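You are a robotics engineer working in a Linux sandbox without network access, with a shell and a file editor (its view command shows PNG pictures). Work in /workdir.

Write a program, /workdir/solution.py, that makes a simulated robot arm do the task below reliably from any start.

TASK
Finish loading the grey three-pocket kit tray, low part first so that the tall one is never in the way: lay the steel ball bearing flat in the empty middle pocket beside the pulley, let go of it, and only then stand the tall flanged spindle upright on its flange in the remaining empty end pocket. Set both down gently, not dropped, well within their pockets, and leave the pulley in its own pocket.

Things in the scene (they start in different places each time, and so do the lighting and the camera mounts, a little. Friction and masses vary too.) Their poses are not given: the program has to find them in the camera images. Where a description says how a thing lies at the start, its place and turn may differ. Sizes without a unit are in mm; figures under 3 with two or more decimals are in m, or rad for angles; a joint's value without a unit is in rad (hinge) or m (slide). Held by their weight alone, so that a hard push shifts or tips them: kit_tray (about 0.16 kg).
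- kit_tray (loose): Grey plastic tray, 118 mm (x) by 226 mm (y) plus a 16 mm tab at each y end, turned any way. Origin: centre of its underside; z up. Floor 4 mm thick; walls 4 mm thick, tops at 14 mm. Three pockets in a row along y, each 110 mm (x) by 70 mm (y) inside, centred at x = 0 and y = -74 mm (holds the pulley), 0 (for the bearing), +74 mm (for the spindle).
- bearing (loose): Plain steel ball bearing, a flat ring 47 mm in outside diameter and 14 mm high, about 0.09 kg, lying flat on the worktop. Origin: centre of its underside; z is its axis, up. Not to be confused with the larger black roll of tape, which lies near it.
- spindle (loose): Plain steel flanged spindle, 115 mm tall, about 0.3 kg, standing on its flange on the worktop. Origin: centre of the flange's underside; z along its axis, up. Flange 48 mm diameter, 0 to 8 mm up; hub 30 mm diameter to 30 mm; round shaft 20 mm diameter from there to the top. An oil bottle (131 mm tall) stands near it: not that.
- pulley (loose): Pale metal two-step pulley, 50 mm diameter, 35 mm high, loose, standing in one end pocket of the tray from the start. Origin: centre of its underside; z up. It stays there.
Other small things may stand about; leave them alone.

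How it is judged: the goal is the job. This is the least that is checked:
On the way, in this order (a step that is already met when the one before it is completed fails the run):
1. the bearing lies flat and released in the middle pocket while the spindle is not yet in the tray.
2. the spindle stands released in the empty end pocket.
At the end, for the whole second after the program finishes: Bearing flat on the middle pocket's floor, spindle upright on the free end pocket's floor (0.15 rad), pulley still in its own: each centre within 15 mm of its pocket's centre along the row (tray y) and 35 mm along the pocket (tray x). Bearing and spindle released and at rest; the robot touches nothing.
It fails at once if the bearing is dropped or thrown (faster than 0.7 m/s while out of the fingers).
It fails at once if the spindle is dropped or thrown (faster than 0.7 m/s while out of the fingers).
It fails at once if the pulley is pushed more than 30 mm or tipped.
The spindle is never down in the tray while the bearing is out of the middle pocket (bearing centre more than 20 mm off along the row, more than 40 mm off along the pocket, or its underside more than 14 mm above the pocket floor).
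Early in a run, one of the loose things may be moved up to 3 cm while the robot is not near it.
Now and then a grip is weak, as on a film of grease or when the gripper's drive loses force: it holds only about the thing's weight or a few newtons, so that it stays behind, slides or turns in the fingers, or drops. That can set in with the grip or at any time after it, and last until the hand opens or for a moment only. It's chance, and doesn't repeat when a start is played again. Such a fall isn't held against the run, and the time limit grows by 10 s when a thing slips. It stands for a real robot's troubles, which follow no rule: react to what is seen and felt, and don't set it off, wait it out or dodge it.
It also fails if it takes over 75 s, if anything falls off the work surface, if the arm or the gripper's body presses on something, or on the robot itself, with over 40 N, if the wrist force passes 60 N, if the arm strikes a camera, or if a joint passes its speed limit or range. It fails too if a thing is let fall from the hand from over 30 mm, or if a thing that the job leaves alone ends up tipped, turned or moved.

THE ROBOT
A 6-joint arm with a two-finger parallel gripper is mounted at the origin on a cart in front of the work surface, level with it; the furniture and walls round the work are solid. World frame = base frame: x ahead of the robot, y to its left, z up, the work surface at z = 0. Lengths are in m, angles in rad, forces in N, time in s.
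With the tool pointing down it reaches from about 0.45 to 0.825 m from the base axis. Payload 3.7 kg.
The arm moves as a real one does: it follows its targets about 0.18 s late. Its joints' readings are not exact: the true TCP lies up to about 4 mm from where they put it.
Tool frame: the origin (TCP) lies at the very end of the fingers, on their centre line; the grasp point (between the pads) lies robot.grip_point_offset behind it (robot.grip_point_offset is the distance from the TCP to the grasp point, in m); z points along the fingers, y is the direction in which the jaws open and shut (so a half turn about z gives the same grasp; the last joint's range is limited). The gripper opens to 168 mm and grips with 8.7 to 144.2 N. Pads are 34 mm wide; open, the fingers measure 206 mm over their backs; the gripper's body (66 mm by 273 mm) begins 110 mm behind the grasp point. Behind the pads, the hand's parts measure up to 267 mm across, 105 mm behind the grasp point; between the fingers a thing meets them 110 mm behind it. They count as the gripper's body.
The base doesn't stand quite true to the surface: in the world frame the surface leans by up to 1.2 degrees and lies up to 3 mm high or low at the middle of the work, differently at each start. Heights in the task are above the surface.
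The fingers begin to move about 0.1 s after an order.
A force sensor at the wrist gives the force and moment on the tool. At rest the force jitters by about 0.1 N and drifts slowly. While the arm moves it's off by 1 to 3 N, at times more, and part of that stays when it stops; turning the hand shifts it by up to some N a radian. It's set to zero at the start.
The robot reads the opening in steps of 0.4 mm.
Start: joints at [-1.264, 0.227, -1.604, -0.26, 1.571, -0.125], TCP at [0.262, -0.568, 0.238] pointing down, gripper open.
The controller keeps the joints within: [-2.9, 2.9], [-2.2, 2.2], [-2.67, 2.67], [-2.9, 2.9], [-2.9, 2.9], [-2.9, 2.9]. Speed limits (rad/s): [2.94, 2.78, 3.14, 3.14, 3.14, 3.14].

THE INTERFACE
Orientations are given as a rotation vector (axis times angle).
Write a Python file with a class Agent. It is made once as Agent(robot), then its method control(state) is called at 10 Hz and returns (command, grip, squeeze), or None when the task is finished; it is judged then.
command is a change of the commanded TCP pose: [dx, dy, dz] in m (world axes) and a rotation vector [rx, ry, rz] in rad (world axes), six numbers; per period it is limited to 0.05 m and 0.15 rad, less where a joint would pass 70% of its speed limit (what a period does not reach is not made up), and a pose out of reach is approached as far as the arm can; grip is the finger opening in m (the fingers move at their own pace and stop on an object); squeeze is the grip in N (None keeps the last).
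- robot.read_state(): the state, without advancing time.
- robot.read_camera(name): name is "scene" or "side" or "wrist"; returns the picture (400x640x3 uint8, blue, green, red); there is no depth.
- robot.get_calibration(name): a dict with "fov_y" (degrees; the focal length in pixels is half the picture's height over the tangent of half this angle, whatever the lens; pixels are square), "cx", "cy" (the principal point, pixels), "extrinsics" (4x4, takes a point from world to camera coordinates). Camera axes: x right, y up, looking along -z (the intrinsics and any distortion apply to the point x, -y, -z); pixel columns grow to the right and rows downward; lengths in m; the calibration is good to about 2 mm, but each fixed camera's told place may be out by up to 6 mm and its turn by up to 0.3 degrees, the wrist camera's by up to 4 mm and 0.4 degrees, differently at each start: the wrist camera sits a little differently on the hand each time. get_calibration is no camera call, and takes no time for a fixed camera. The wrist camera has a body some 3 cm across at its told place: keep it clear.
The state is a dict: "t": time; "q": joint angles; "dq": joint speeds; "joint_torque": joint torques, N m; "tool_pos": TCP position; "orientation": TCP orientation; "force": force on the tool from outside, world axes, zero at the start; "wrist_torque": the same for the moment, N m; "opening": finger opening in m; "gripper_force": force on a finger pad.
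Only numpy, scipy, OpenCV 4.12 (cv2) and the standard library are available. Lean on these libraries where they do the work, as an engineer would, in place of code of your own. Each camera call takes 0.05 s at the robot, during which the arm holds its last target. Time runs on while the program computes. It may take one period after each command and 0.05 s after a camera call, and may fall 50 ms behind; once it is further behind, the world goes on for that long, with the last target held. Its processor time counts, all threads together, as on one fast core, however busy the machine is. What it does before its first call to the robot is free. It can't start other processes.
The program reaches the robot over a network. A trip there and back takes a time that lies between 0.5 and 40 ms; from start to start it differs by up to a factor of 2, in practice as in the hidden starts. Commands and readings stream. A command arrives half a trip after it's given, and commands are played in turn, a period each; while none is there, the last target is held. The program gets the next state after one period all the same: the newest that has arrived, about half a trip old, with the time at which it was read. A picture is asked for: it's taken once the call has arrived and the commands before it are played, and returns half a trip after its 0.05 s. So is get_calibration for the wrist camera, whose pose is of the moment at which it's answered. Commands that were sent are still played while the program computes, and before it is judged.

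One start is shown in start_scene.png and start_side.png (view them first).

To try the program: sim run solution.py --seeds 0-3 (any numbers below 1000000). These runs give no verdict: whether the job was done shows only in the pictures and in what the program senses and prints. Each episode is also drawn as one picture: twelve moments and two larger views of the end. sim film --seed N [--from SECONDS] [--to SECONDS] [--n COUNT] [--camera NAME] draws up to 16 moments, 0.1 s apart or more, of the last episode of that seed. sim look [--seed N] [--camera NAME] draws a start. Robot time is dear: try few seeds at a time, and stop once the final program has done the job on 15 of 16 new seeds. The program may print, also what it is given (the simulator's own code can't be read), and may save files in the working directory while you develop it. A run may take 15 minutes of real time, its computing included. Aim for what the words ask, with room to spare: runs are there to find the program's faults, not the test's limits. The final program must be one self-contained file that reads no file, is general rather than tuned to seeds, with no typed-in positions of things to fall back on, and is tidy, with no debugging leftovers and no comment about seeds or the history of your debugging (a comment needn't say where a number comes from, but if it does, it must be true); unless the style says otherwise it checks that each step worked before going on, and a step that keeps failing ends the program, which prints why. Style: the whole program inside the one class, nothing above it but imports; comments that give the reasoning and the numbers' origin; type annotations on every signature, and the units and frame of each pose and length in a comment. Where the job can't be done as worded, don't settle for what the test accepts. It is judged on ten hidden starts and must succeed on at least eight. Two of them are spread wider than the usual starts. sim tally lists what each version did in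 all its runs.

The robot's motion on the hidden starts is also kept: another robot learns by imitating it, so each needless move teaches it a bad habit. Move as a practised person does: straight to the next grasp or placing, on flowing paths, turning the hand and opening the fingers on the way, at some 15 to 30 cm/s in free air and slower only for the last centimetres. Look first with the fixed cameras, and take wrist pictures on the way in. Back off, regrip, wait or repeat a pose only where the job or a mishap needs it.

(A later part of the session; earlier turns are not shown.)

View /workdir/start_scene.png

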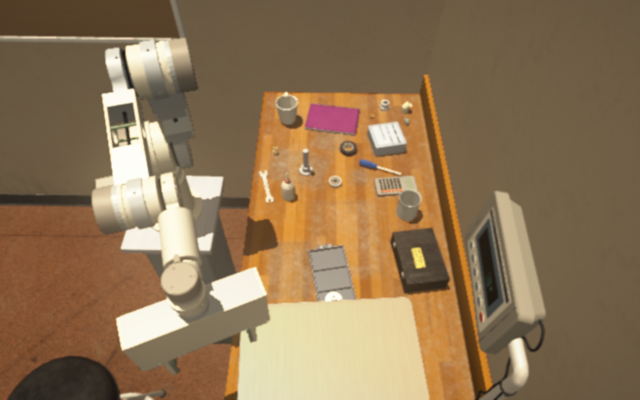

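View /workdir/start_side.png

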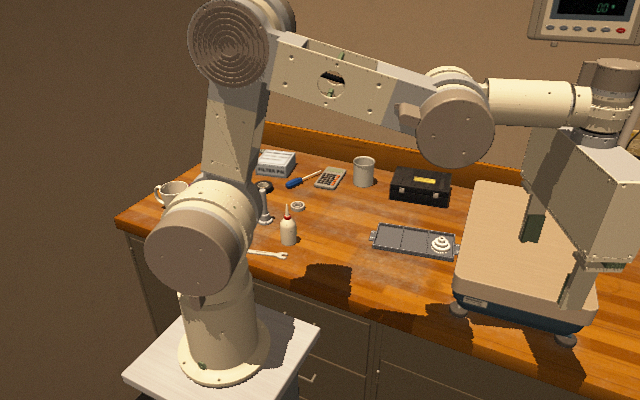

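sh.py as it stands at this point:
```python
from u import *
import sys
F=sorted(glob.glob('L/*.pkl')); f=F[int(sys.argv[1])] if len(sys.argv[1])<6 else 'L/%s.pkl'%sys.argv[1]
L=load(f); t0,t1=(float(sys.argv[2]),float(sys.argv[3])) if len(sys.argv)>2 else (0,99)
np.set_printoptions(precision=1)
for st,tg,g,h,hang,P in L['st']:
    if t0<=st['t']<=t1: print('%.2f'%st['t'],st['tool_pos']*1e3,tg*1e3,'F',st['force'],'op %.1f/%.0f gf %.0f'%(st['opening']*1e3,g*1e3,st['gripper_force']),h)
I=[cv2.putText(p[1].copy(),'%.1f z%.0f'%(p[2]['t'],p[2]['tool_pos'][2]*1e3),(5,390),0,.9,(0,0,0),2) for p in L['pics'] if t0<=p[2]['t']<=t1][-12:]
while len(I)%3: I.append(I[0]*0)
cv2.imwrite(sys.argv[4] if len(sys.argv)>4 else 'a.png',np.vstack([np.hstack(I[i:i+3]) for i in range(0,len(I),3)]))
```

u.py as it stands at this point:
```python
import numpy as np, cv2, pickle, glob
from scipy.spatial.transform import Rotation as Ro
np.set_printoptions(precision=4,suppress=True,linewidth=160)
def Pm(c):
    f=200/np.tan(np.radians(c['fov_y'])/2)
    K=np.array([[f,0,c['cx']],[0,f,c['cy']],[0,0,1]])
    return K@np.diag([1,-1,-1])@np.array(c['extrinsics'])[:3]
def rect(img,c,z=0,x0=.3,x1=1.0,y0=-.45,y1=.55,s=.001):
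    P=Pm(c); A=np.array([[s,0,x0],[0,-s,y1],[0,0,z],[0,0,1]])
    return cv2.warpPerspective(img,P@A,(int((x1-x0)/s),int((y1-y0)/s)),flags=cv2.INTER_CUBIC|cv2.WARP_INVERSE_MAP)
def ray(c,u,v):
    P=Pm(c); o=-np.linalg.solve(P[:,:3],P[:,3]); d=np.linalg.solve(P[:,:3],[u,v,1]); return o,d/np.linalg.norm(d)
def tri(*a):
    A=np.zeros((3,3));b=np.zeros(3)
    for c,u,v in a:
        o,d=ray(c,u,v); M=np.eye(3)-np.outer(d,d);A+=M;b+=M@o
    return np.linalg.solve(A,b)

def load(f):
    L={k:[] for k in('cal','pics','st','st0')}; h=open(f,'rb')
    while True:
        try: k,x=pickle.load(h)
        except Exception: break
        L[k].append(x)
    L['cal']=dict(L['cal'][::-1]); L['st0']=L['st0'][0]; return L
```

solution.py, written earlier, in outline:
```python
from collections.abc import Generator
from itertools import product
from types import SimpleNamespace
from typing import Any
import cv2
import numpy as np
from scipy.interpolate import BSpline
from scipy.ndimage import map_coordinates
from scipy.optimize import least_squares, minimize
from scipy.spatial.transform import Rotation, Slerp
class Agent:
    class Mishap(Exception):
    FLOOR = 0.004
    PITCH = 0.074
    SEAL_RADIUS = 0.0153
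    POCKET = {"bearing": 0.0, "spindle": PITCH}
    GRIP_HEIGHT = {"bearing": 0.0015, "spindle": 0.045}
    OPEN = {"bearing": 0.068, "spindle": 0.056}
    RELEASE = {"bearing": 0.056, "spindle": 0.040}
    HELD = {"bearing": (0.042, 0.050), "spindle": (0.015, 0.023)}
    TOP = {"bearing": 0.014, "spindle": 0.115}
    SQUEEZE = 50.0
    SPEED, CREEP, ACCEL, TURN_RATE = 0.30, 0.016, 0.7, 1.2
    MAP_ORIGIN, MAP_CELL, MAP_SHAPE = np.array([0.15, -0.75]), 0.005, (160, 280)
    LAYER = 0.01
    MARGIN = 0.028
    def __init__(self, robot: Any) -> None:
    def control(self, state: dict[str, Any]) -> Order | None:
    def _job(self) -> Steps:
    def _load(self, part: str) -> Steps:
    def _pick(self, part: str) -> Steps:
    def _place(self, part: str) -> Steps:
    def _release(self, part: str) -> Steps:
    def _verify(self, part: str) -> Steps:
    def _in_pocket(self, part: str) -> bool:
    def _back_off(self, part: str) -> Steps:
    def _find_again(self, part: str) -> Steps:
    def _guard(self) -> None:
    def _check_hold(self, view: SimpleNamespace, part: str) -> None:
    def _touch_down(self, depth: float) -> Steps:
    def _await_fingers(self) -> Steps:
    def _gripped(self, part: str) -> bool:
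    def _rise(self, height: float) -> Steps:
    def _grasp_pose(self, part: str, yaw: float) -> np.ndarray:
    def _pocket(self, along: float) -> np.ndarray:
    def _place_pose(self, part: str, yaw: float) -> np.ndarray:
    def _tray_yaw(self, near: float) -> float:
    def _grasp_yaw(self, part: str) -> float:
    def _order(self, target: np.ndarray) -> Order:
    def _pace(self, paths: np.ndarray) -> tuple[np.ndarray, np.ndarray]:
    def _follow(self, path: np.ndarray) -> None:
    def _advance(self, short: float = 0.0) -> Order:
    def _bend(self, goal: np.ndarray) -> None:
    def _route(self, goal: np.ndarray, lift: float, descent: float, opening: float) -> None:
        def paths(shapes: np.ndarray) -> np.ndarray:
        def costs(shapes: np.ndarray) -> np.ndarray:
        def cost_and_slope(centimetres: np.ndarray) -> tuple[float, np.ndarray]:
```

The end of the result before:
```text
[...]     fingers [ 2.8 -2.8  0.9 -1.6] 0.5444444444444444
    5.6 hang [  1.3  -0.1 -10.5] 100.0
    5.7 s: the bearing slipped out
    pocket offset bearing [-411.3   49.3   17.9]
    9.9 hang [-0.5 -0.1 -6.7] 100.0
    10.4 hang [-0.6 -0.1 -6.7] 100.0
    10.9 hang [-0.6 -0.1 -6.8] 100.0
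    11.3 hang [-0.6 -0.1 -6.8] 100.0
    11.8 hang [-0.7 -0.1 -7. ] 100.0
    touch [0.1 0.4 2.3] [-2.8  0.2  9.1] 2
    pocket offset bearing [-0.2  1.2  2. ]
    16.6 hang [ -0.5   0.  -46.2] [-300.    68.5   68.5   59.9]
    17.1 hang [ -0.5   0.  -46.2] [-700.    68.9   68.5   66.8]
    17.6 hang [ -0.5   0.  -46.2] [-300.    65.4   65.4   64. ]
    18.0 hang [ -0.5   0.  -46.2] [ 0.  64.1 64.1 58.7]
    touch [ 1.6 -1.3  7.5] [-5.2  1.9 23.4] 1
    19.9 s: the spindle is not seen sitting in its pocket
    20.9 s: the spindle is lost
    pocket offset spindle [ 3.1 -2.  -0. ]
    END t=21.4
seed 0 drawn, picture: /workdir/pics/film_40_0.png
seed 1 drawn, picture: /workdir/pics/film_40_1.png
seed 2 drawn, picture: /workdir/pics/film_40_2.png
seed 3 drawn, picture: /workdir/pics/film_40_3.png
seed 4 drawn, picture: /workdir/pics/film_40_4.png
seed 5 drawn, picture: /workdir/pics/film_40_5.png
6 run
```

```bash
cd /workdir; python3 sh.py 1799224166925 4.4 9.8 a.png | head -30; cat > ends.py <<'E'
from u import *
import sys
F=sorted(glob.glob('L/*.pkl'))[-int(sys.argv[1]):]; I=[]
for f in F:
    L=load(f); w=[p for p in L['pics'] if p[0]=='wrist'][-1][1]
    I.append(cv2.putText(cv2.resize(w[0:310,150:490],None,fx=1.4,fy=1.4,interpolation=cv2.INTER_CUBIC),f[-11:-4],(5,25),0,.8,(255,0,0),2))
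while len(I)%4: I.append(I[0]*0)
cv2.imwrite('b.png',np.vstack([np.hstack(I[i:i+4]) for i in range(0,len(I),4)]))
E
python3 ends.py 6
```

View /workdir/a.png

View /workdir/b.png

```text
4.47 [528.3 186.1  47.3] [530.5 190.1  11.1 225.2] F [-0.2  0.9  0.6] op 68.1/68 gf 0 None
4.58 [529.6 188.9  34.5] [530.5 190.1   4.4 225.2] F [ 0.2 -0.4  0.3] op 68.1/68 gf 0 None
4.67 [530.2 189.7  21.8] [530.5 190.1   2.3 225.2] F [ 0.6 -0.8 -1.1] op 68.1/68 gf 0 None
4.78 [529.9 189.7  11.7] [530.5 190.1   2.3 225.2] F [-1.4 -1.3 -1. ] op 68.1/68 gf 0 None
4.88 [529.9 189.7   5.9] [530.5 190.1   2.3 225.2] F [-1.4 -0.9 -1.2] op 68.1/0 gf 0 None
4.97 [530.4 189.8   4.2] [530.5 190.1   2.3 225.2] F [-1.  -0.8 -0.6] op 68.1/0 gf 0 None
5.08 [531.  190.    4.3] [530.5 190.1   2.3 225.2] F [-0.4 -0.4  0.2] op 59.5/0 gf 0 None
5.17 [531.1 190.    4.2] [530.5 190.1   2.3 225.2] F [-1.4 -1.1  3.7] op 45.6/0 gf 51 None
5.28 [531.3 190.    4.2] [530.5 190.1   6.  225.2] F [-2.9 -1.8 10.2] op 45.3/0 gf 50 bearing
5.38 [531.2 190.    4. ] [530.9 189.5  16.6 225.2] F [-1.1 -1.2 -1.2] op 45.6/0 gf 28 bearing
5.47 [529.9 189.7   4.1] [533.5 185.9  28.4 225.2] F [ 0.1 -1.4 -2.1] op 46.8/0 gf 4 bearing
5.58 [528.7 189.2   8.7] [540.9 175.7  36.4 225.3] F [-0.1 -0.9 -2.6] op 46.4/0 gf 4 bearing
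5.74 [534.6 186.7  27.5] [534.6 186.7  29.5 225.4] F [-0.3  0.8  1.6] op 7.5/0 gf 0 bearing
5.84 [538.1 182.1  33.5] [534.6 186.7  29.5 225.4] F [ 0.  -2.3  2.2] op 0.7/68 gf 0 None
5.94 [538.9 181.2  34.1] [534.6 186.7  29.5 225.4] F [-0.4 -1.8  0.6] op 0.4/68 gf 0 None
6.04 [536.3 183.9  31.2] [534.6 186.7  29.5 225.4] F [ 0.5 -1.4 -0.6] op 9.0/68 gf 0 None
6.14 [534.6 185.6  29.4] [534.6 186.7  29.5 225.4] F [-0.7 -0.7 -0.6] op 23.6/68 gf 0 None
6.24 [534.5 186.   29.4] [534.6 186.7  29.5 225.4] F [-0.5 -1.3  0. ] op 39.3/68 gf 0 None
6.34 [534.6 186.1  29.4] [534.6 186.7  29.5 225.4] F [-0.4 -1.4 -0. ] op 54.6/68 gf 0 None
6.44 [534.5 186.1  29.4] [534.6 186.7  33.1 225.4] F [-0.3 -1.2 -0.2] op 66.2/68 gf 0 None
6.54 [534.6 186.1  29.7] [534.6 186.7  43.8 225.4] F [-0.1 -1.2 -0.8] op 67.7/68 gf 0 None
6.64 [534. 186.  31.] [534.6 186.7  61.5 225.4] F [ 0.4 -1.1 -0.7] op 68.1/68 gf 0 None
6.74 [532.5 185.8  36.2] [534.6 186.7  86.1 225.4] F [-1.5 -2.3 -1.6] op 68.1/68 gf 0 None
6.84 [532.9 185.8  49. ] [534.6 186.7 110.7 225.4] F [ 0.2 -1.4 -3.2] op 68.1/68 gf 0 None
6.94 [533.5 186.   68.4] [534.6 186.7 131.  225.4] F [-0.4 -0.1 -2.7] op 68.1/68 gf 0 None
7.04 [534.8 186.2  92.5] [534.6 186.7 147.2 225.4] F [ 0.8 -0.6  0.3] op 68.1/68 gf 0 None
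7.14 [535.8 186.4 116.2] [534.6 186.7 159.1 225.4] F [-1.3 -1.5  0.7] op 68.1/68 gf 0 None
7.24 [536.1 186.5 135.9] [534.6 186.7 166.7 225.4] F [-0.5 -1.7  1.5] op 68.1/68 gf 0 None
7.34 [535.9 186.4 150.8] [534.6 186.7 169.9 225.4] F [-1.1 -1.2  1.6] op 68.1/68 gf 0 None
7.44 [535.6 186.4 161.5] [534.6 186.7 170.  225.4] F [-0.6 -1.6  1.5] op 68.1/68 gf 0 None
```

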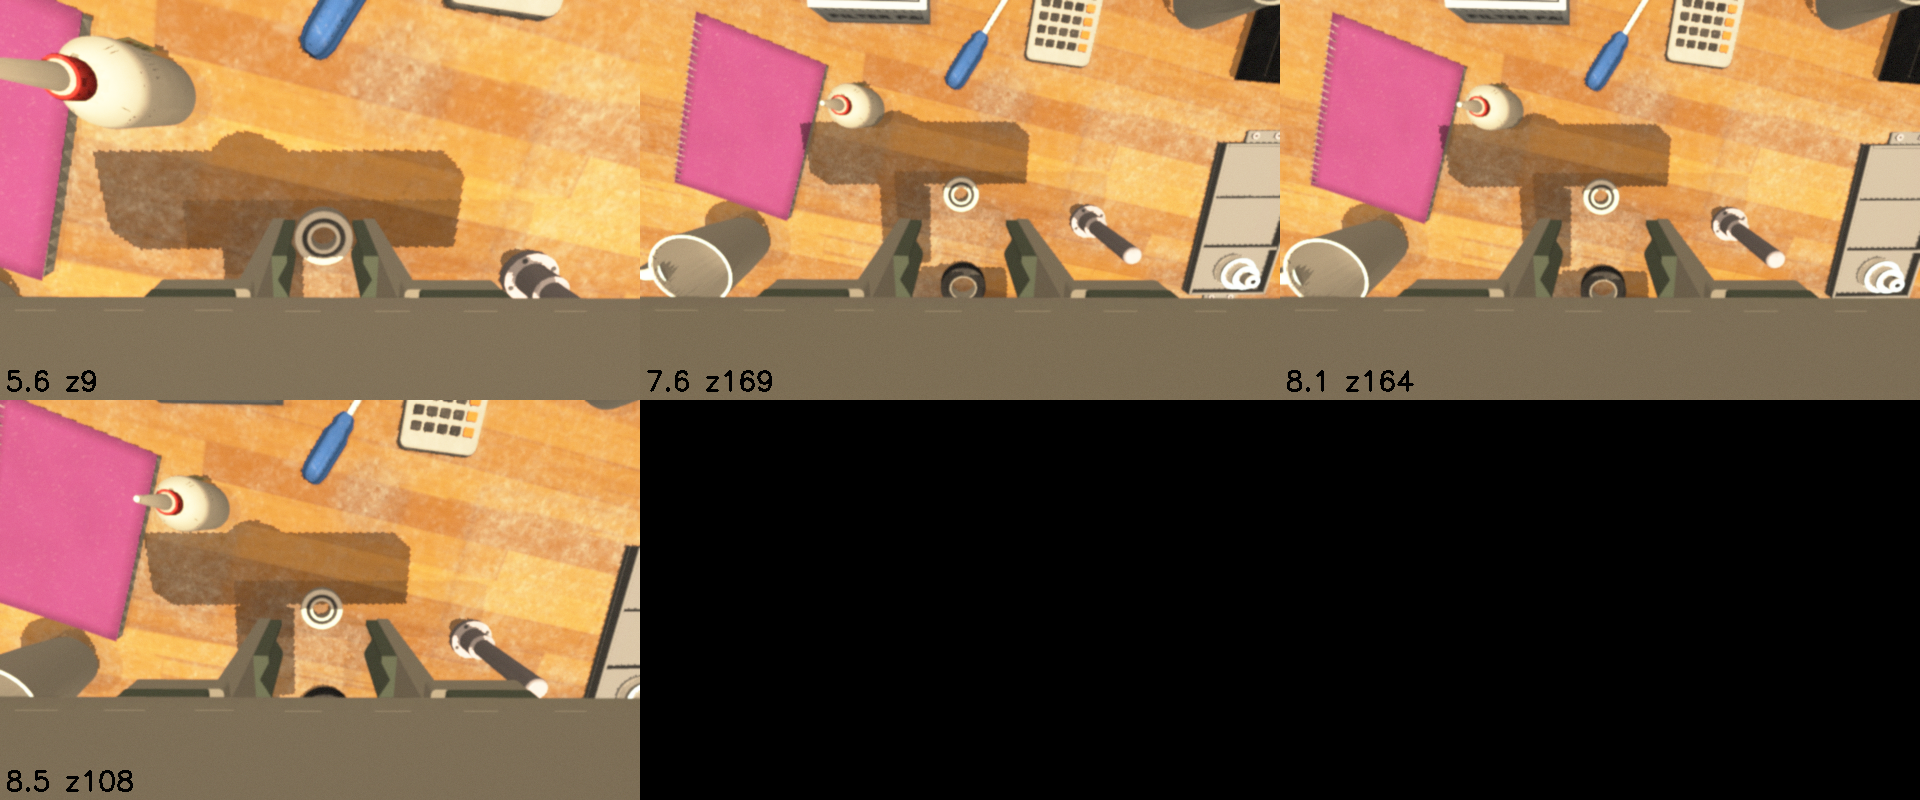

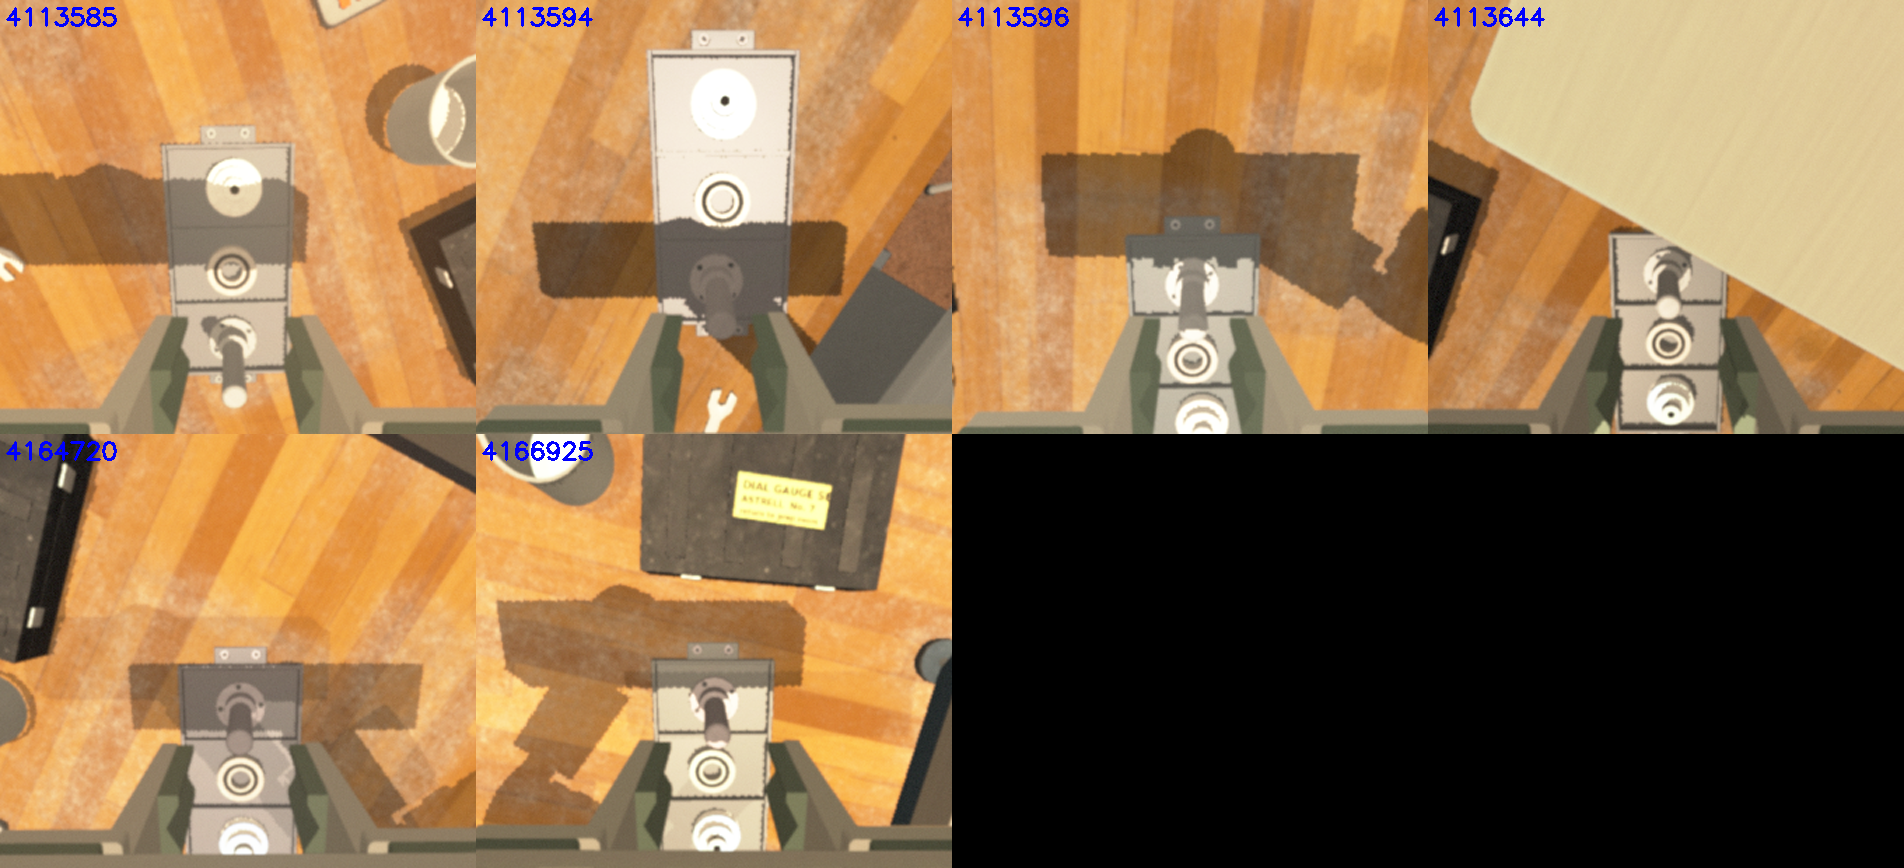

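```bash
cd /workdir; cat > rp.py <<'E'
from u import *
import solution
class Rep:
    def __init__(s,L): s.L=L; s.q=[]
    def read_state(s): return s.q.pop(0) if s.q else s.L['st0']
    def get_calibration(s,n): return s.L['cal'][n]
    def read_camera(s,n): return s.im if s.im is not None else [p for p in s.L['pics'] if p[0]==n][0][1]
def replay(f,cls=None):
    L=load(f); r=Rep(L); r.im=None; A=(cls or solution.Agent)(r)
    import io,contextlib
    with contextlib.redirect_stdout(io.StringIO()): A._align_wrist_camera()
    out=[]
    for n,im,a,b in L['pics'][3:]:
        if n!='wrist': continue
        r.q=[a,b]; r.im=im; v=A._wrist_view(); v.im=im; v.t=a['t']; v.op=a['opening']
        v.rec=min(L['st'],key=lambda s:abs(s[0]['t']-a['t'])); out.append(v)
    return A,L,out
E
cat > t6.py <<'E'
from rp import *
np.set_printoptions(precision=1)
tiles=[]
for f in sorted(glob.glob('L/*.pkl'))[-6:]:
    A,L,V=replay(f); print(f)
    rel=[s for i,s in enumerate(L['st']) if i and L['st'][i-1][3]=='bearing' and s[3] is None][-1]
    zt=rel[0]['tool_pos'][2]+rel[4][2]-.004
    for v in V:
        p=v.rec[5]['tray'].copy(); o=''
        if np.hypot(*(v.hand-p)[:2])>.2: continue
        b,g,r=cv2.split(v.colour)
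        v.tint=(b-.55*r)/cv2.blur(r,(15,15))+0*v.grey
        v.tint2=(b-.45*r)/cv2.blur(r,(15,15))+0*v.grey
        for ch in('grey','tint','tint2'):
            q,m=A._fit([v],'tray',p,.01,.005,ch); o+='%s %.2f | '%(((q-[0,0,zt,0])*1e3),m)
        print('  %.1f z%3.0f'%(v.t,v.hand[2]*1e3),o)
        if m>.6 and v.hand[2]<.1 and v.rec[3]=='spindle': keep=(v,q)
    v,q=keep; z=cv2.resize(v.im[:300,220:420],None,fx=3,fy=3,interpolation=cv2.INTER_CUBIC)
    for u in A._project(v,A._to_world(q,A._marks(v,'tray',q,200)[0])): cv2.circle(z,tuple(((u-[220,0])*3+1).round().astype(int)),1,(255,0,0),-1)
    tiles.append(z)
cv2.imwrite('a.png',np.vstack([np.hstack(tiles[:3]),np.hstack(tiles[3:6])]))
E
python3 t6.py
```

View /workdir/a.png

```text
L/1799224113585.pkl
  2.6 z202 [ 571.6  -90.6   -4.1 2813.7] 0.83 | [ 571.6  -90.7   -3.3 2814.2] 0.83 | [ 571.7  -90.8   -3.2 2814.3] 0.81 | 
  3.1 z197 [ 571.7  -90.1   -5.  2818.1] 0.77 | [ 571.8  -90.1   -4.5 2818.4] 0.77 | [ 571.8  -90.1   -4.4 2818.4] 0.77 | 
  3.5 z189 [ 570.7  -92.8   -3.2 2815.6] 0.84 | [ 570.7  -93.    -2.8 2816.7] 0.82 | [ 570.6  -93.6   -3.1 2817. ] 0.84 | 
  7.8 z 69 [ 573.1  -92.7   -3.5 2822.7] 0.45 | [ 573.3  -92.5   -3.2 2823.4] 0.45 | [ 573.3  -92.5   -3.1 2823.8] 0.45 | 
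  8.3 z 64 [ 572.8  -91.6   -3.8 2815.6] 0.87 | [ 572.8  -91.7   -3.6 2815.9] 0.84 | [ 572.7  -91.8   -3.6 2815.8] 0.84 | 
  8.7 z 30 [ 573.   -91.6   -4.1 2817.4] 0.73 | [ 573.   -91.6   -4.1 2817.4] 0.73 | [ 573.   -91.6   -4.2 2817.4] 0.73 | 
  9.6 z  6 [ 573.   -91.6   -3.7 2816.1] 0.71 | [ 573.1  -91.7   -3.8 2816.6] 0.71 | [ 573.   -91.8   -3.9 2816.7] 0.71 | 
  10.0 z 13 [ 572.9  -91.6   -3.3 2815.6] 0.66 | [ 573.   -91.6   -3.5 2816.2] 0.66 | [ 573.   -91.8   -3.6 2817. ] 0.66 | 
  10.5 z 69 [ 573.2  -91.8   -4.4 2819.3] 0.79 | [ 573.3  -91.9   -4.3 2820.8] 0.82 | [ 573.3  -92.    -4.4 2821.1] 0.82 | 
  10.9 z122 [ 574.9  -91.1   -4.1 2837.9] 0.45 | [ 575.3  -91.3   -4.8 2835.8] 0.45 | [ 575.7  -93.7   -4.1 2844. ] 0.24 | 
  14.4 z 86 [ 574.4  -92.7   -6.1 2824.1] 0.45 | [ 573.   -91.8   -3.8 2823.1] 0.38 | [ 573.   -93.5   -4.2 2824.9] 0.38 | 
  14.9 z 91 [ 572.7  -90.4   -4.8 2823.9] 0.76 | [ 572.7  -90.4   -4.6 2823.9] 0.76 | [ 572.8  -90.5   -4.7 2824.2] 0.76 | 
  15.4 z 75 [ 572.8  -91.3   -3.6 2818.1] 0.97 | [ 572.8  -91.4   -3.4 2817.9] 0.97 | [ 572.8  -91.4   -3.5 2817.9] 0.97 | 
  17.1 z140 [ 572.5  -91.2   -4.  2818.3] 0.82 | [ 572.6  -91.3   -3.5 2818.7] 0.84 | [ 572.6  -91.3   -3.4 2818.5] 0.84 | 
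  18.2 z170 [ 572.4  -91.    -4.2 2817.5] 0.80 | [ 572.4  -91.1   -3.6 2817.6] 0.80 | [ 572.5  -91.1   -3.5 2817.4] 0.80 | 
  18.6 z168 [ 572.2  -91.5   -3.7 2817.7] 0.81 | [ 572.3  -91.6   -3.2 2818.2] 0.81 | [ 572.3  -91.6   -3.2 2817.9] 0.81 | 
  18.8 z155 [ 572.4  -91.3   -3.8 2818.4] 0.77 | [ 572.5  -91.4   -3.3 2818.4] 0.77 | [ 572.5  -91.4   -3.2 2818.1] 0.77 | 
  19.1 z144 [ 572.4  -91.7   -3.8 2817.7] 0.73 | [ 572.4  -91.7   -3.3 2818. ] 0.77 | [ 572.4  -91.8   -3.2 2818. ] 0.74 | 
  19.4 z138 [ 572.5  -91.5   -4.1 2818. ] 0.76 | [ 572.5  -91.6   -3.3 2818.3] 0.76 | [ 572.5  -91.6   -3.2 2818.3] 0.76 | 
  19.6 z138 [ 572.6  -91.3   -3.8 2818.4] 0.77 | [ 572.6  -91.4   -3.1 2818.5] 0.77 | [ 572.6  -91.5   -3.  2818.8] 0.77 | 
  19.9 z138 [ 572.6  -91.5   -4.  2819.6] 0.77 | [ 572.7  -91.5   -3.5 2819. ] 0.74 | [ 572.7  -91.7   -2.9 2819.3] 0.74 | 
  20.1 z138 [ 572.6  -91.5   -4.2 2819.3] 0.77 | [ 572.6  -91.6   -3.4 2819. ] 0.74 | [ 572.6  -91.7   -3.1 2819.1] 0.74 | 
  21.2 z170 [ 572.5  -91.4   -4.  2818.9] 0.80 | [ 572.5  -91.4   -3.4 2819. ] 0.82 | [ 572.5  -91.5   -3.3 2819.2] 0.78 | 
  21.2 z170 [ 572.3  -91.4   -4.2 2817.6] 0.80 | [ 572.4  -91.4   -3.4 2817.9] 0.80 | [ 572.4  -91.5   -3.  2818.3] 0.80 | 
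L/1799224113594.pkl
  2.4 z163 [ 408.3 -106.3    0.7  517.3] 0.87 | [ 408.4 -106.5    1.   516.9] 0.87 | [ 408.4 -106.4    1.1  516.9] 0.87 | 
  2.9 z136 [ 407.5 -109.    -0.7  515.6] 1.03 | [ 407.5 -109.    -0.7  515.1] 1.03 | [ 407.5 -109.    -0.7  515.1] 1.03 | 
  3.4 z107 [ 406.2 -111.8   -4.8  513.3] 0.70 | [ 406.3 -111.5   -4.1  513.4] 0.72 | [ 405.5 -112.4   -6.2  504.8] 0.66 | 
  6.3 z 37 [ 407.2 -110.3   -3.4  513.1] 0.83 | [ 407.1 -110.5   -3.8  512.1] 0.80 | [ 406.9 -110.9   -4.6  510.6] 0.73 | 
  6.8 z 35 [ 408.1 -107.1   -1.5  518.1] 0.72 | [ 408.1 -107.1   -1.7  517.9] 0.75 | [ 408.1 -107.    -1.8  517.7] 0.75 | 
  8.0 z  2 [ 408.4 -108.1   -1.5  514.3] 0.71 | [ 408.4 -108.1   -1.9  514.3] 0.71 | [ 408.4 -108.1   -2.   514.3] 0.71 | 
  8.4 z  8 [ 408.4 -107.9   -1.9  513.9] 0.71 | [ 408.4 -107.8   -2.3  513.5] 0.71 | [ 408.4 -107.8   -2.4  513.4] 0.71 | 
  8.9 z 50 [ 408.4 -107.1   -1.6  516.1] 0.77 | [ 408.3 -107.1   -1.9  516.9] 0.77 | [ 408.3 -107.1   -2.   516.7] 0.74 | 
  9.4 z106 [ 407.7 -108.1   -3.7  516.3] 0.84 | [ 407.4 -108.4   -4.5  514.6] 0.80 | [ 407.2 -108.9   -5.3  512.6] 0.80 | 
  13.0 z 74 [ 407.2 -108.2   -5.   517. ] 0.83 | [ 407.7 -108.1   -4.5  515.9] 0.83 | [ 407.3 -108.2   -4.9  513.3] 0.77 | 
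  13.5 z 76 [ 408.6 -107.5   -2.5  515.3] 0.97 | [ 408.5 -107.4   -2.8  515.6] 0.97 | [ 408.5 -107.3   -2.9  515.5] 0.97 | 
  16.0 z136 [ 408.2 -107.4   -2.5  513.8] 0.84 | [ 408.2 -107.4   -2.5  513.4] 0.84 | [ 408.2 -107.4   -2.6  513.2] 0.84 | 
  16.0 z138 [ 408.1 -107.4   -2.3  514.6] 0.82 | [ 408.1 -107.4   -2.2  514.1] 0.82 | [ 408.1 -107.4   -2.4  513.8] 0.82 | 
L/1799224113596.pkl
  2.5 z148 [ 522.6  -96.3   -3.4 3238.5] 0.87 | [ 522.8  -96.3   -3.4 3237.1] 0.87 | [ 522.9  -96.1   -3.5 3236.7] 0.83 | 
  3.0 z121 [ 521.4  -96.8   -2.4 3243.8] 0.93 | [ 521.4  -96.7   -1.7 3243.4] 0.91 | [ 521.4  -96.7   -1.6 3243. ] 0.91 | 
  3.4 z 92 [ 521.1  -97.9   -4.2 3245.4] 0.85 | [ 521.1  -97.8   -4.  3245.7] 0.85 | [ 521.1  -97.8   -4.  3245.4] 0.85 | 
  7.0 z 67 [ 521.5  -97.    -4.  3247.4] 0.97 | [ 521.6  -97.1   -3.8 3248. ] 0.97 | [ 521.6  -97.4   -3.9 3248.3] 0.97 | 
  7.5 z 61 [ 522.   -95.7   -4.  3248.3] 0.75 | [ 522.   -95.6   -3.8 3249.6] 0.79 | [ 522.   -95.5   -3.8 3249.7] 0.75 | 
  8.7 z  6 [ 522.   -96.9   -4.  3245.3] 0.71 | [ 522.1  -96.8   -4.  3244.5] 0.71 | [ 522.1  -96.7   -4.  3244.3] 0.71 | 
  9.1 z 13 [ 522.   -96.9   -4.4 3245.5] 0.71 | [ 522.1  -96.8   -4.4 3244.9] 0.71 | [ 522.1  -96.7   -4.4 3244.5] 0.71 | 
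  9.5 z 60 [ 522.1  -96.9   -4.9 3246.7] 0.74 | [ 522.2  -96.9   -4.7 3246.1] 0.74 | [ 522.2  -96.8   -4.8 3246.1] 0.77 | 
  10.0 z116 [ 522.3  -98.3   -4.6 3244.7] 0.86 | [ 522.3  -98.3   -4.1 3245.1] 0.86 | [ 522.4  -98.3   -4.  3245.2] 0.86 | 
  13.5 z111 [ 522.2  -97.    -3.8 3244.5] 0.95 | [ 522.2  -97.    -3.5 3244.6] 0.95 | [ 522.3  -97.    -3.5 3244.6] 0.95 | 
  14.0 z101 [ 522.   -94.8   -4.  3245.1] 0.96 | [ 522.1  -94.8   -3.9 3243.8] 0.96 | [ 522.1  -94.8   -3.7 3243.7] 0.96 | 
  16.0 z143 [ 522.1  -96.    -3.6 3247.1] 0.64 | [ 522.2  -96.1   -2.8 3247.5] 0.64 | [ 522.2  -96.1   -2.7 3247.3] 0.64 | 
  16.0 z144 [ 522.4  -95.9   -3.9 3244.7] 0.64 | [ 522.4  -96.    -2.9 3245.4] 0.64 | [ 522.4  -96.    -2.8 3246. ] 0.64 | 
L/1799224113644.pkl
  2.4 z213 [ 543.4 -277.    -5.1 3714.9] 0.88 | [ 544.2 -276.5   -6.3 3712.3] 0.86 | [ 544.7 -276.2   -7.1 3713.3] 0.82 | 
  2.8 z210 [ 542.2 -280.4   -4.2 3724.3] 0.97 | [ 542.2 -280.3   -3.5 3722.5] 0.95 | [ 542.2 -280.3   -3.4 3721.7] 0.95 | 
  7.6 z 47 [ 541.2 -281.8   -4.8 3733.1] 0.82 | [ 541.8 -281.8   -4.2 3732.9] 0.85 | [ 541.7 -281.7   -4.3 3732.9] 0.82 | 
  8.1 z 41 [ 541.9 -281.3   -4.5 3732.3] 0.82 | [ 541.9 -281.4   -4.5 3732.7] 0.82 | [ 541.8 -281.4   -4.6 3733. ] 0.82 | 
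  8.5 z 31 [ 542.1 -281.    -4.4 3721.6] 0.72 | [ 542.2 -281.1   -4.3 3722.2] 0.69 | [ 542.2 -281.1   -4.3 3721.9] 0.69 | 
  9.4 z  1 [ 542.9 -280.8   -4.1 3720.4] 0.71 | [ 542.9 -280.9   -4.2 3720.9] 0.68 | [ 542.9 -281.    -4.2 3721.3] 0.68 | 
  9.8 z  8 [ 542.6 -280.4   -4.1 3719.8] 0.53 | [ 542.8 -280.9   -4.1 3721.6] 0.68 | [ 542.9 -280.9   -4.2 3721.8] 0.68 | 
  10.3 z 52 [ 542.2 -280.6   -4.3 3723.5] 0.63 | [ 542.5 -281.2   -4.1 3725.2] 0.73 | [ 542.2 -280.5   -4.1 3722.8] 0.62 | 
  10.7 z106 [ 542.2 -281.3   -3.9 3726.3] 1.14 | [ 542.1 -281.2   -3.6 3726.2] 1.14 | [ 542.1 -281.2   -3.5 3726.4] 1.14 | 
  14.5 z 79 [ 541.9 -282.    -5.  3727.4] 0.85 | [ 542.2 -281.9   -4.6 3727.8] 0.85 | [ 542.1 -281.8   -4.7 3727.7] 0.85 | 
  14.9 z 88 [ 541.5 -280.9   -4.8 3728.8] 0.76 | [ 541.6 -281.    -4.7 3729.1] 0.74 | [ 541.6 -280.5   -3.9 3728.1] 0.79 | 
  15.4 z 87 [ 542.1 -281.4   -3.2 3730.4] 0.51 | [ 542.2 -281.4   -3.1 3729.6] 0.51 | [ 542.2 -281.5   -3.1 3730.3] 0.47 | 
  17.3 z137 [ 542.  -281.    -1.6 3722.1] 0.30 | [ 541.6 -280.    -0.9 3718.2] 0.30 | [ 541.5 -279.7   -1.3 3719.1] 0.30 | 
  18.3 z170 [ 541.4 -282.2   -3.  3741.5] 0.34 | [ 541.2 -281.7   -1.7 3738.8] 0.34 | [ 540.9 -281.2   -2.5 3740.1] 0.34 | 
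  18.8 z173 [ 541.7 -281.3   -1.8 3727.9] 0.35 | [ 540.9 -281.9   -2.1 3743.5] 0.34 | [ 541.  -281.1   -2.2 3738. ] 0.34 | 
  19.2 z177 [ 541.8 -281.4   -1.8 3726.6] 0.35 | [ 541.6 -280.7   -1.  3724.2] 0.34 | [ 541.5 -280.4   -1.1 3724.2] 0.34 | 
  19.7 z180 [ 541.9 -281.5   -1.1 3726. ] 0.35 | [ 541.7 -280.6   -0.5 3722.6] 0.34 | [ 540.9 -281.2   -1.4 3738.4] 0.34 | 
  20.1 z182 [ 542.1 -281.    -0.9 3721.1] 0.34 | [ 541.9 -280.5    0.  3719.2] 0.34 | [ 541.2 -280.8   -1.6 3734. ] 0.34 | 
L/1799224164720.pkl
  2.7 z275 [ 525.9  -98.3   -5.8 3647.9] 1.00 | [ 525.9  -98.5   -3.7 3647.5] 0.98 | [ 526.   -98.4   -3.8 3647.5] 0.98 | 
  3.1 z258 [ 525.4  -99.7   -5.9 3651.9] 0.81 | [ 525.3  -99.6   -4.2 3652.1] 0.81 | [ 525.3  -99.6   -4.1 3652. ] 0.81 | 
  3.6 z228 [ 525.7 -101.    -4.  3651.6] 0.94 | [ 525.8 -100.9   -2.6 3651.5] 0.94 | [ 525.8 -101.    -2.3 3651.6] 0.94 | 
  7.8 z110 [ 525.1  -98.    -3.1 3654.1] 0.89 | [ 522.3  -92.9   -3.3 3653.6] 0.95 | [ 524.2  -96.2   -2.6 3653.6] 0.84 | 
  8.3 z 62 [ 525.4  -98.7   -3.4 3654.9] 0.81 | [ 525.4  -98.7   -3.2 3655.3] 0.81 | [ 525.4  -98.7   -3.3 3655.5] 0.81 | 
  8.7 z 31 [ 526.   -99.8   -3.5 3653.4] 0.73 | [ 526.   -99.7   -3.5 3653.1] 0.73 | [ 526.1  -99.7   -3.6 3652.7] 0.73 | 
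  9.6 z  8 [ 525.9  -99.8   -3.9 3652.9] 0.71 | [ 526.   -99.8   -4.  3652.4] 0.71 | [ 526.   -99.7   -4.1 3652.2] 0.71 | 
  10.0 z 16 [ 526.   -99.7   -3.4 3652.1] 0.70 | [ 526.   -99.7   -3.5 3651.5] 0.70 | [ 526.   -99.7   -3.5 3651.2] 0.70 | 
  10.5 z 64 [ 525.7  -98.6   -3.4 3653.2] 0.80 | [ 525.7  -98.5   -3.3 3652.9] 0.80 | [ 525.7  -98.5   -3.4 3652.8] 0.80 | 
  11.0 z109 [ 525.7  -99.1   -3.9 3653.5] 1.00 | [ 525.7  -99.1   -3.8 3653.4] 1.00 | [ 525.5  -99.1   -4.2 3653.7] 1.00 | 
  14.7 z 84 [ 524.8  -99.5   -5.4 3654.4] 0.84 | [ 524.4  -99.7   -6.1 3654.5] 0.84 | [ 523.1 -100.    -8.1 3653.7] 0.84 | 
  15.1 z 98 [ 525.1  -98.1   -4.  3655.4] 0.83 | [ 525.2  -98.2   -4.  3656.5] 0.83 | [ 525.1  -98.3   -4.3 3655.8] 0.83 | 
  15.6 z 96 [ 525.4  -99.7   -3.7 3653.4] 0.84 | [ 525.4  -99.5   -3.1 3653. ] 0.84 | [ 525.4  -99.4   -3.1 3653.2] 0.84 | 
  17.6 z143 [ 525.6  -98.6   -3.5 3650.2] 0.61 | [ 525.7  -98.5   -2.5 3648.4] 0.61 | [ 525.7  -98.4   -2.2 3647.7] 0.57 | 
  18.5 z169 [ 525.3  -98.6   -3.5 3652.9] 0.67 | [ 525.4  -98.6   -2.6 3651.8] 0.67 | [ 525.4  -98.5   -2.1 3650.9] 0.67 | 
  18.6 z170 [ 525.4  -98.5   -3.4 3652.3] 0.67 | [ 525.6  -98.7   -2.1 3651.3] 0.67 | [ 526.4  -98.    -2.3 3639.3] 0.61 | 
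L/1799224166925.pkl
  2.4 z214 [ 575.  -212.    -1.4 4941.9] 0.93 | [ 574.9 -212.    -0.9 4942.5] 0.93 | [ 574.9 -212.    -0.7 4942.7] 0.90 | 
  2.8 z206 [ 575.6 -213.3   -4.7 4941.9] 0.89 | [ 575.3 -213.6   -5.1 4941.3] 0.89 | [ 575.1 -214.    -6.1 4941. ] 0.92 | 
  11.3 z 43 [ 574.5 -218.    -2.5 4942.8] 0.45 | [ 576.  -201.5   18.8 4944.3] 0.59 | [ 573.9 -226.4  -13.8 4941.9] 0.42 | 
  11.8 z 44 [ 574.8 -215.1   -2.3 4943.9] 0.75 | [ 574.5 -215.2   -2.2 4943.5] 0.75 | [ 574.3 -215.3   -2.2 4944. ] 0.75 | 
  13.0 z  2 [ 574.3 -215.9   -2.  4940.7] 0.71 | [ 574.3 -215.8   -2.1 4940.2] 0.71 | [ 574.3 -215.8   -2.1 4940.1] 0.71 | 
  13.4 z 10 [ 574.3 -215.8   -2.2 4940.5] 0.66 | [ 574.3 -215.8   -2.4 4940.1] 0.66 | [ 574.2 -215.9   -2.5 4940.7] 0.66 | 
  13.8 z 65 [ 574.1 -215.2   -2.  4940.7] 0.90 | [ 574.1 -215.2   -1.9 4940.8] 0.87 | [ 574.  -215.3   -1.9 4941.1] 0.90 | 
  14.3 z136 [ 574.6 -216.4   -5.8 4941.9] 0.92 | [ 574.7 -216.8   -6.5 4942.4] 0.92 | [ 574.8 -217.5   -7.6 4943.1] 0.92 | 
  14.7 z149 [ 575.4 -219.8   -7.6 4941.9] 0.93 | [ 574.9 -218.4   -5.4 4942.6] 0.90 | [ 578.  -227.5  -20.  4940.3] 0.88 | 
  17.1 z 78 [ 575.3 -219.2   -7.6 4942. ] 0.90 | [ 575.  -218.1   -6.3 4942.5] 0.90 | [ 578.  -230.6  -21.6 4942.8] 0.92 | 
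  17.6 z 77 [ 574.8 -217.6   -3.8 4941.9] 0.82 | [ 574.7 -217.8   -4.2 4942.5] 0.82 | [ 574.5 -218.1   -4.7 4944.1] 0.82 | 
  18.0 z 77 [ 574.6 -216.6   -2.1 4942.5] 0.62 | [ 574.2 -217.1   -1.8 4949.1] 0.55 | [ 573.5 -217.1   -1.8 4945.7] 0.51 | 
  19.9 z135 [ 574.5 -217.    -1.1 4950.5] 0.61 | [ 574.3 -216.8   -0.6 4948.1] 0.61 | [ 574.  -216.9   -0.6 4947.3] 0.51 | 
  20.9 z170 [ 574.5 -216.3   -0.5 4944.5] 0.71 | [ 574.2 -216.5    0.3 4946.2] 0.71 | [ 573.9 -216.6    0.5 4946. ] 0.67 | 
  21.4 z173 [ 574.2 -216.1    0.3 4942.5] 0.71 | [ 574.2 -216.2    1.  4943.5] 0.71 | [ 574.1 -216.2    1.1 4943.4] 0.71 | 
  21.5 z173 [ 574.2 -216.1   -0.3 4941.8] 0.71 | [ 574.1 -216.2    0.6 4943.1] 0.71 | [ 574.  -216.2    0.7 4943.4] 0.71 |
```

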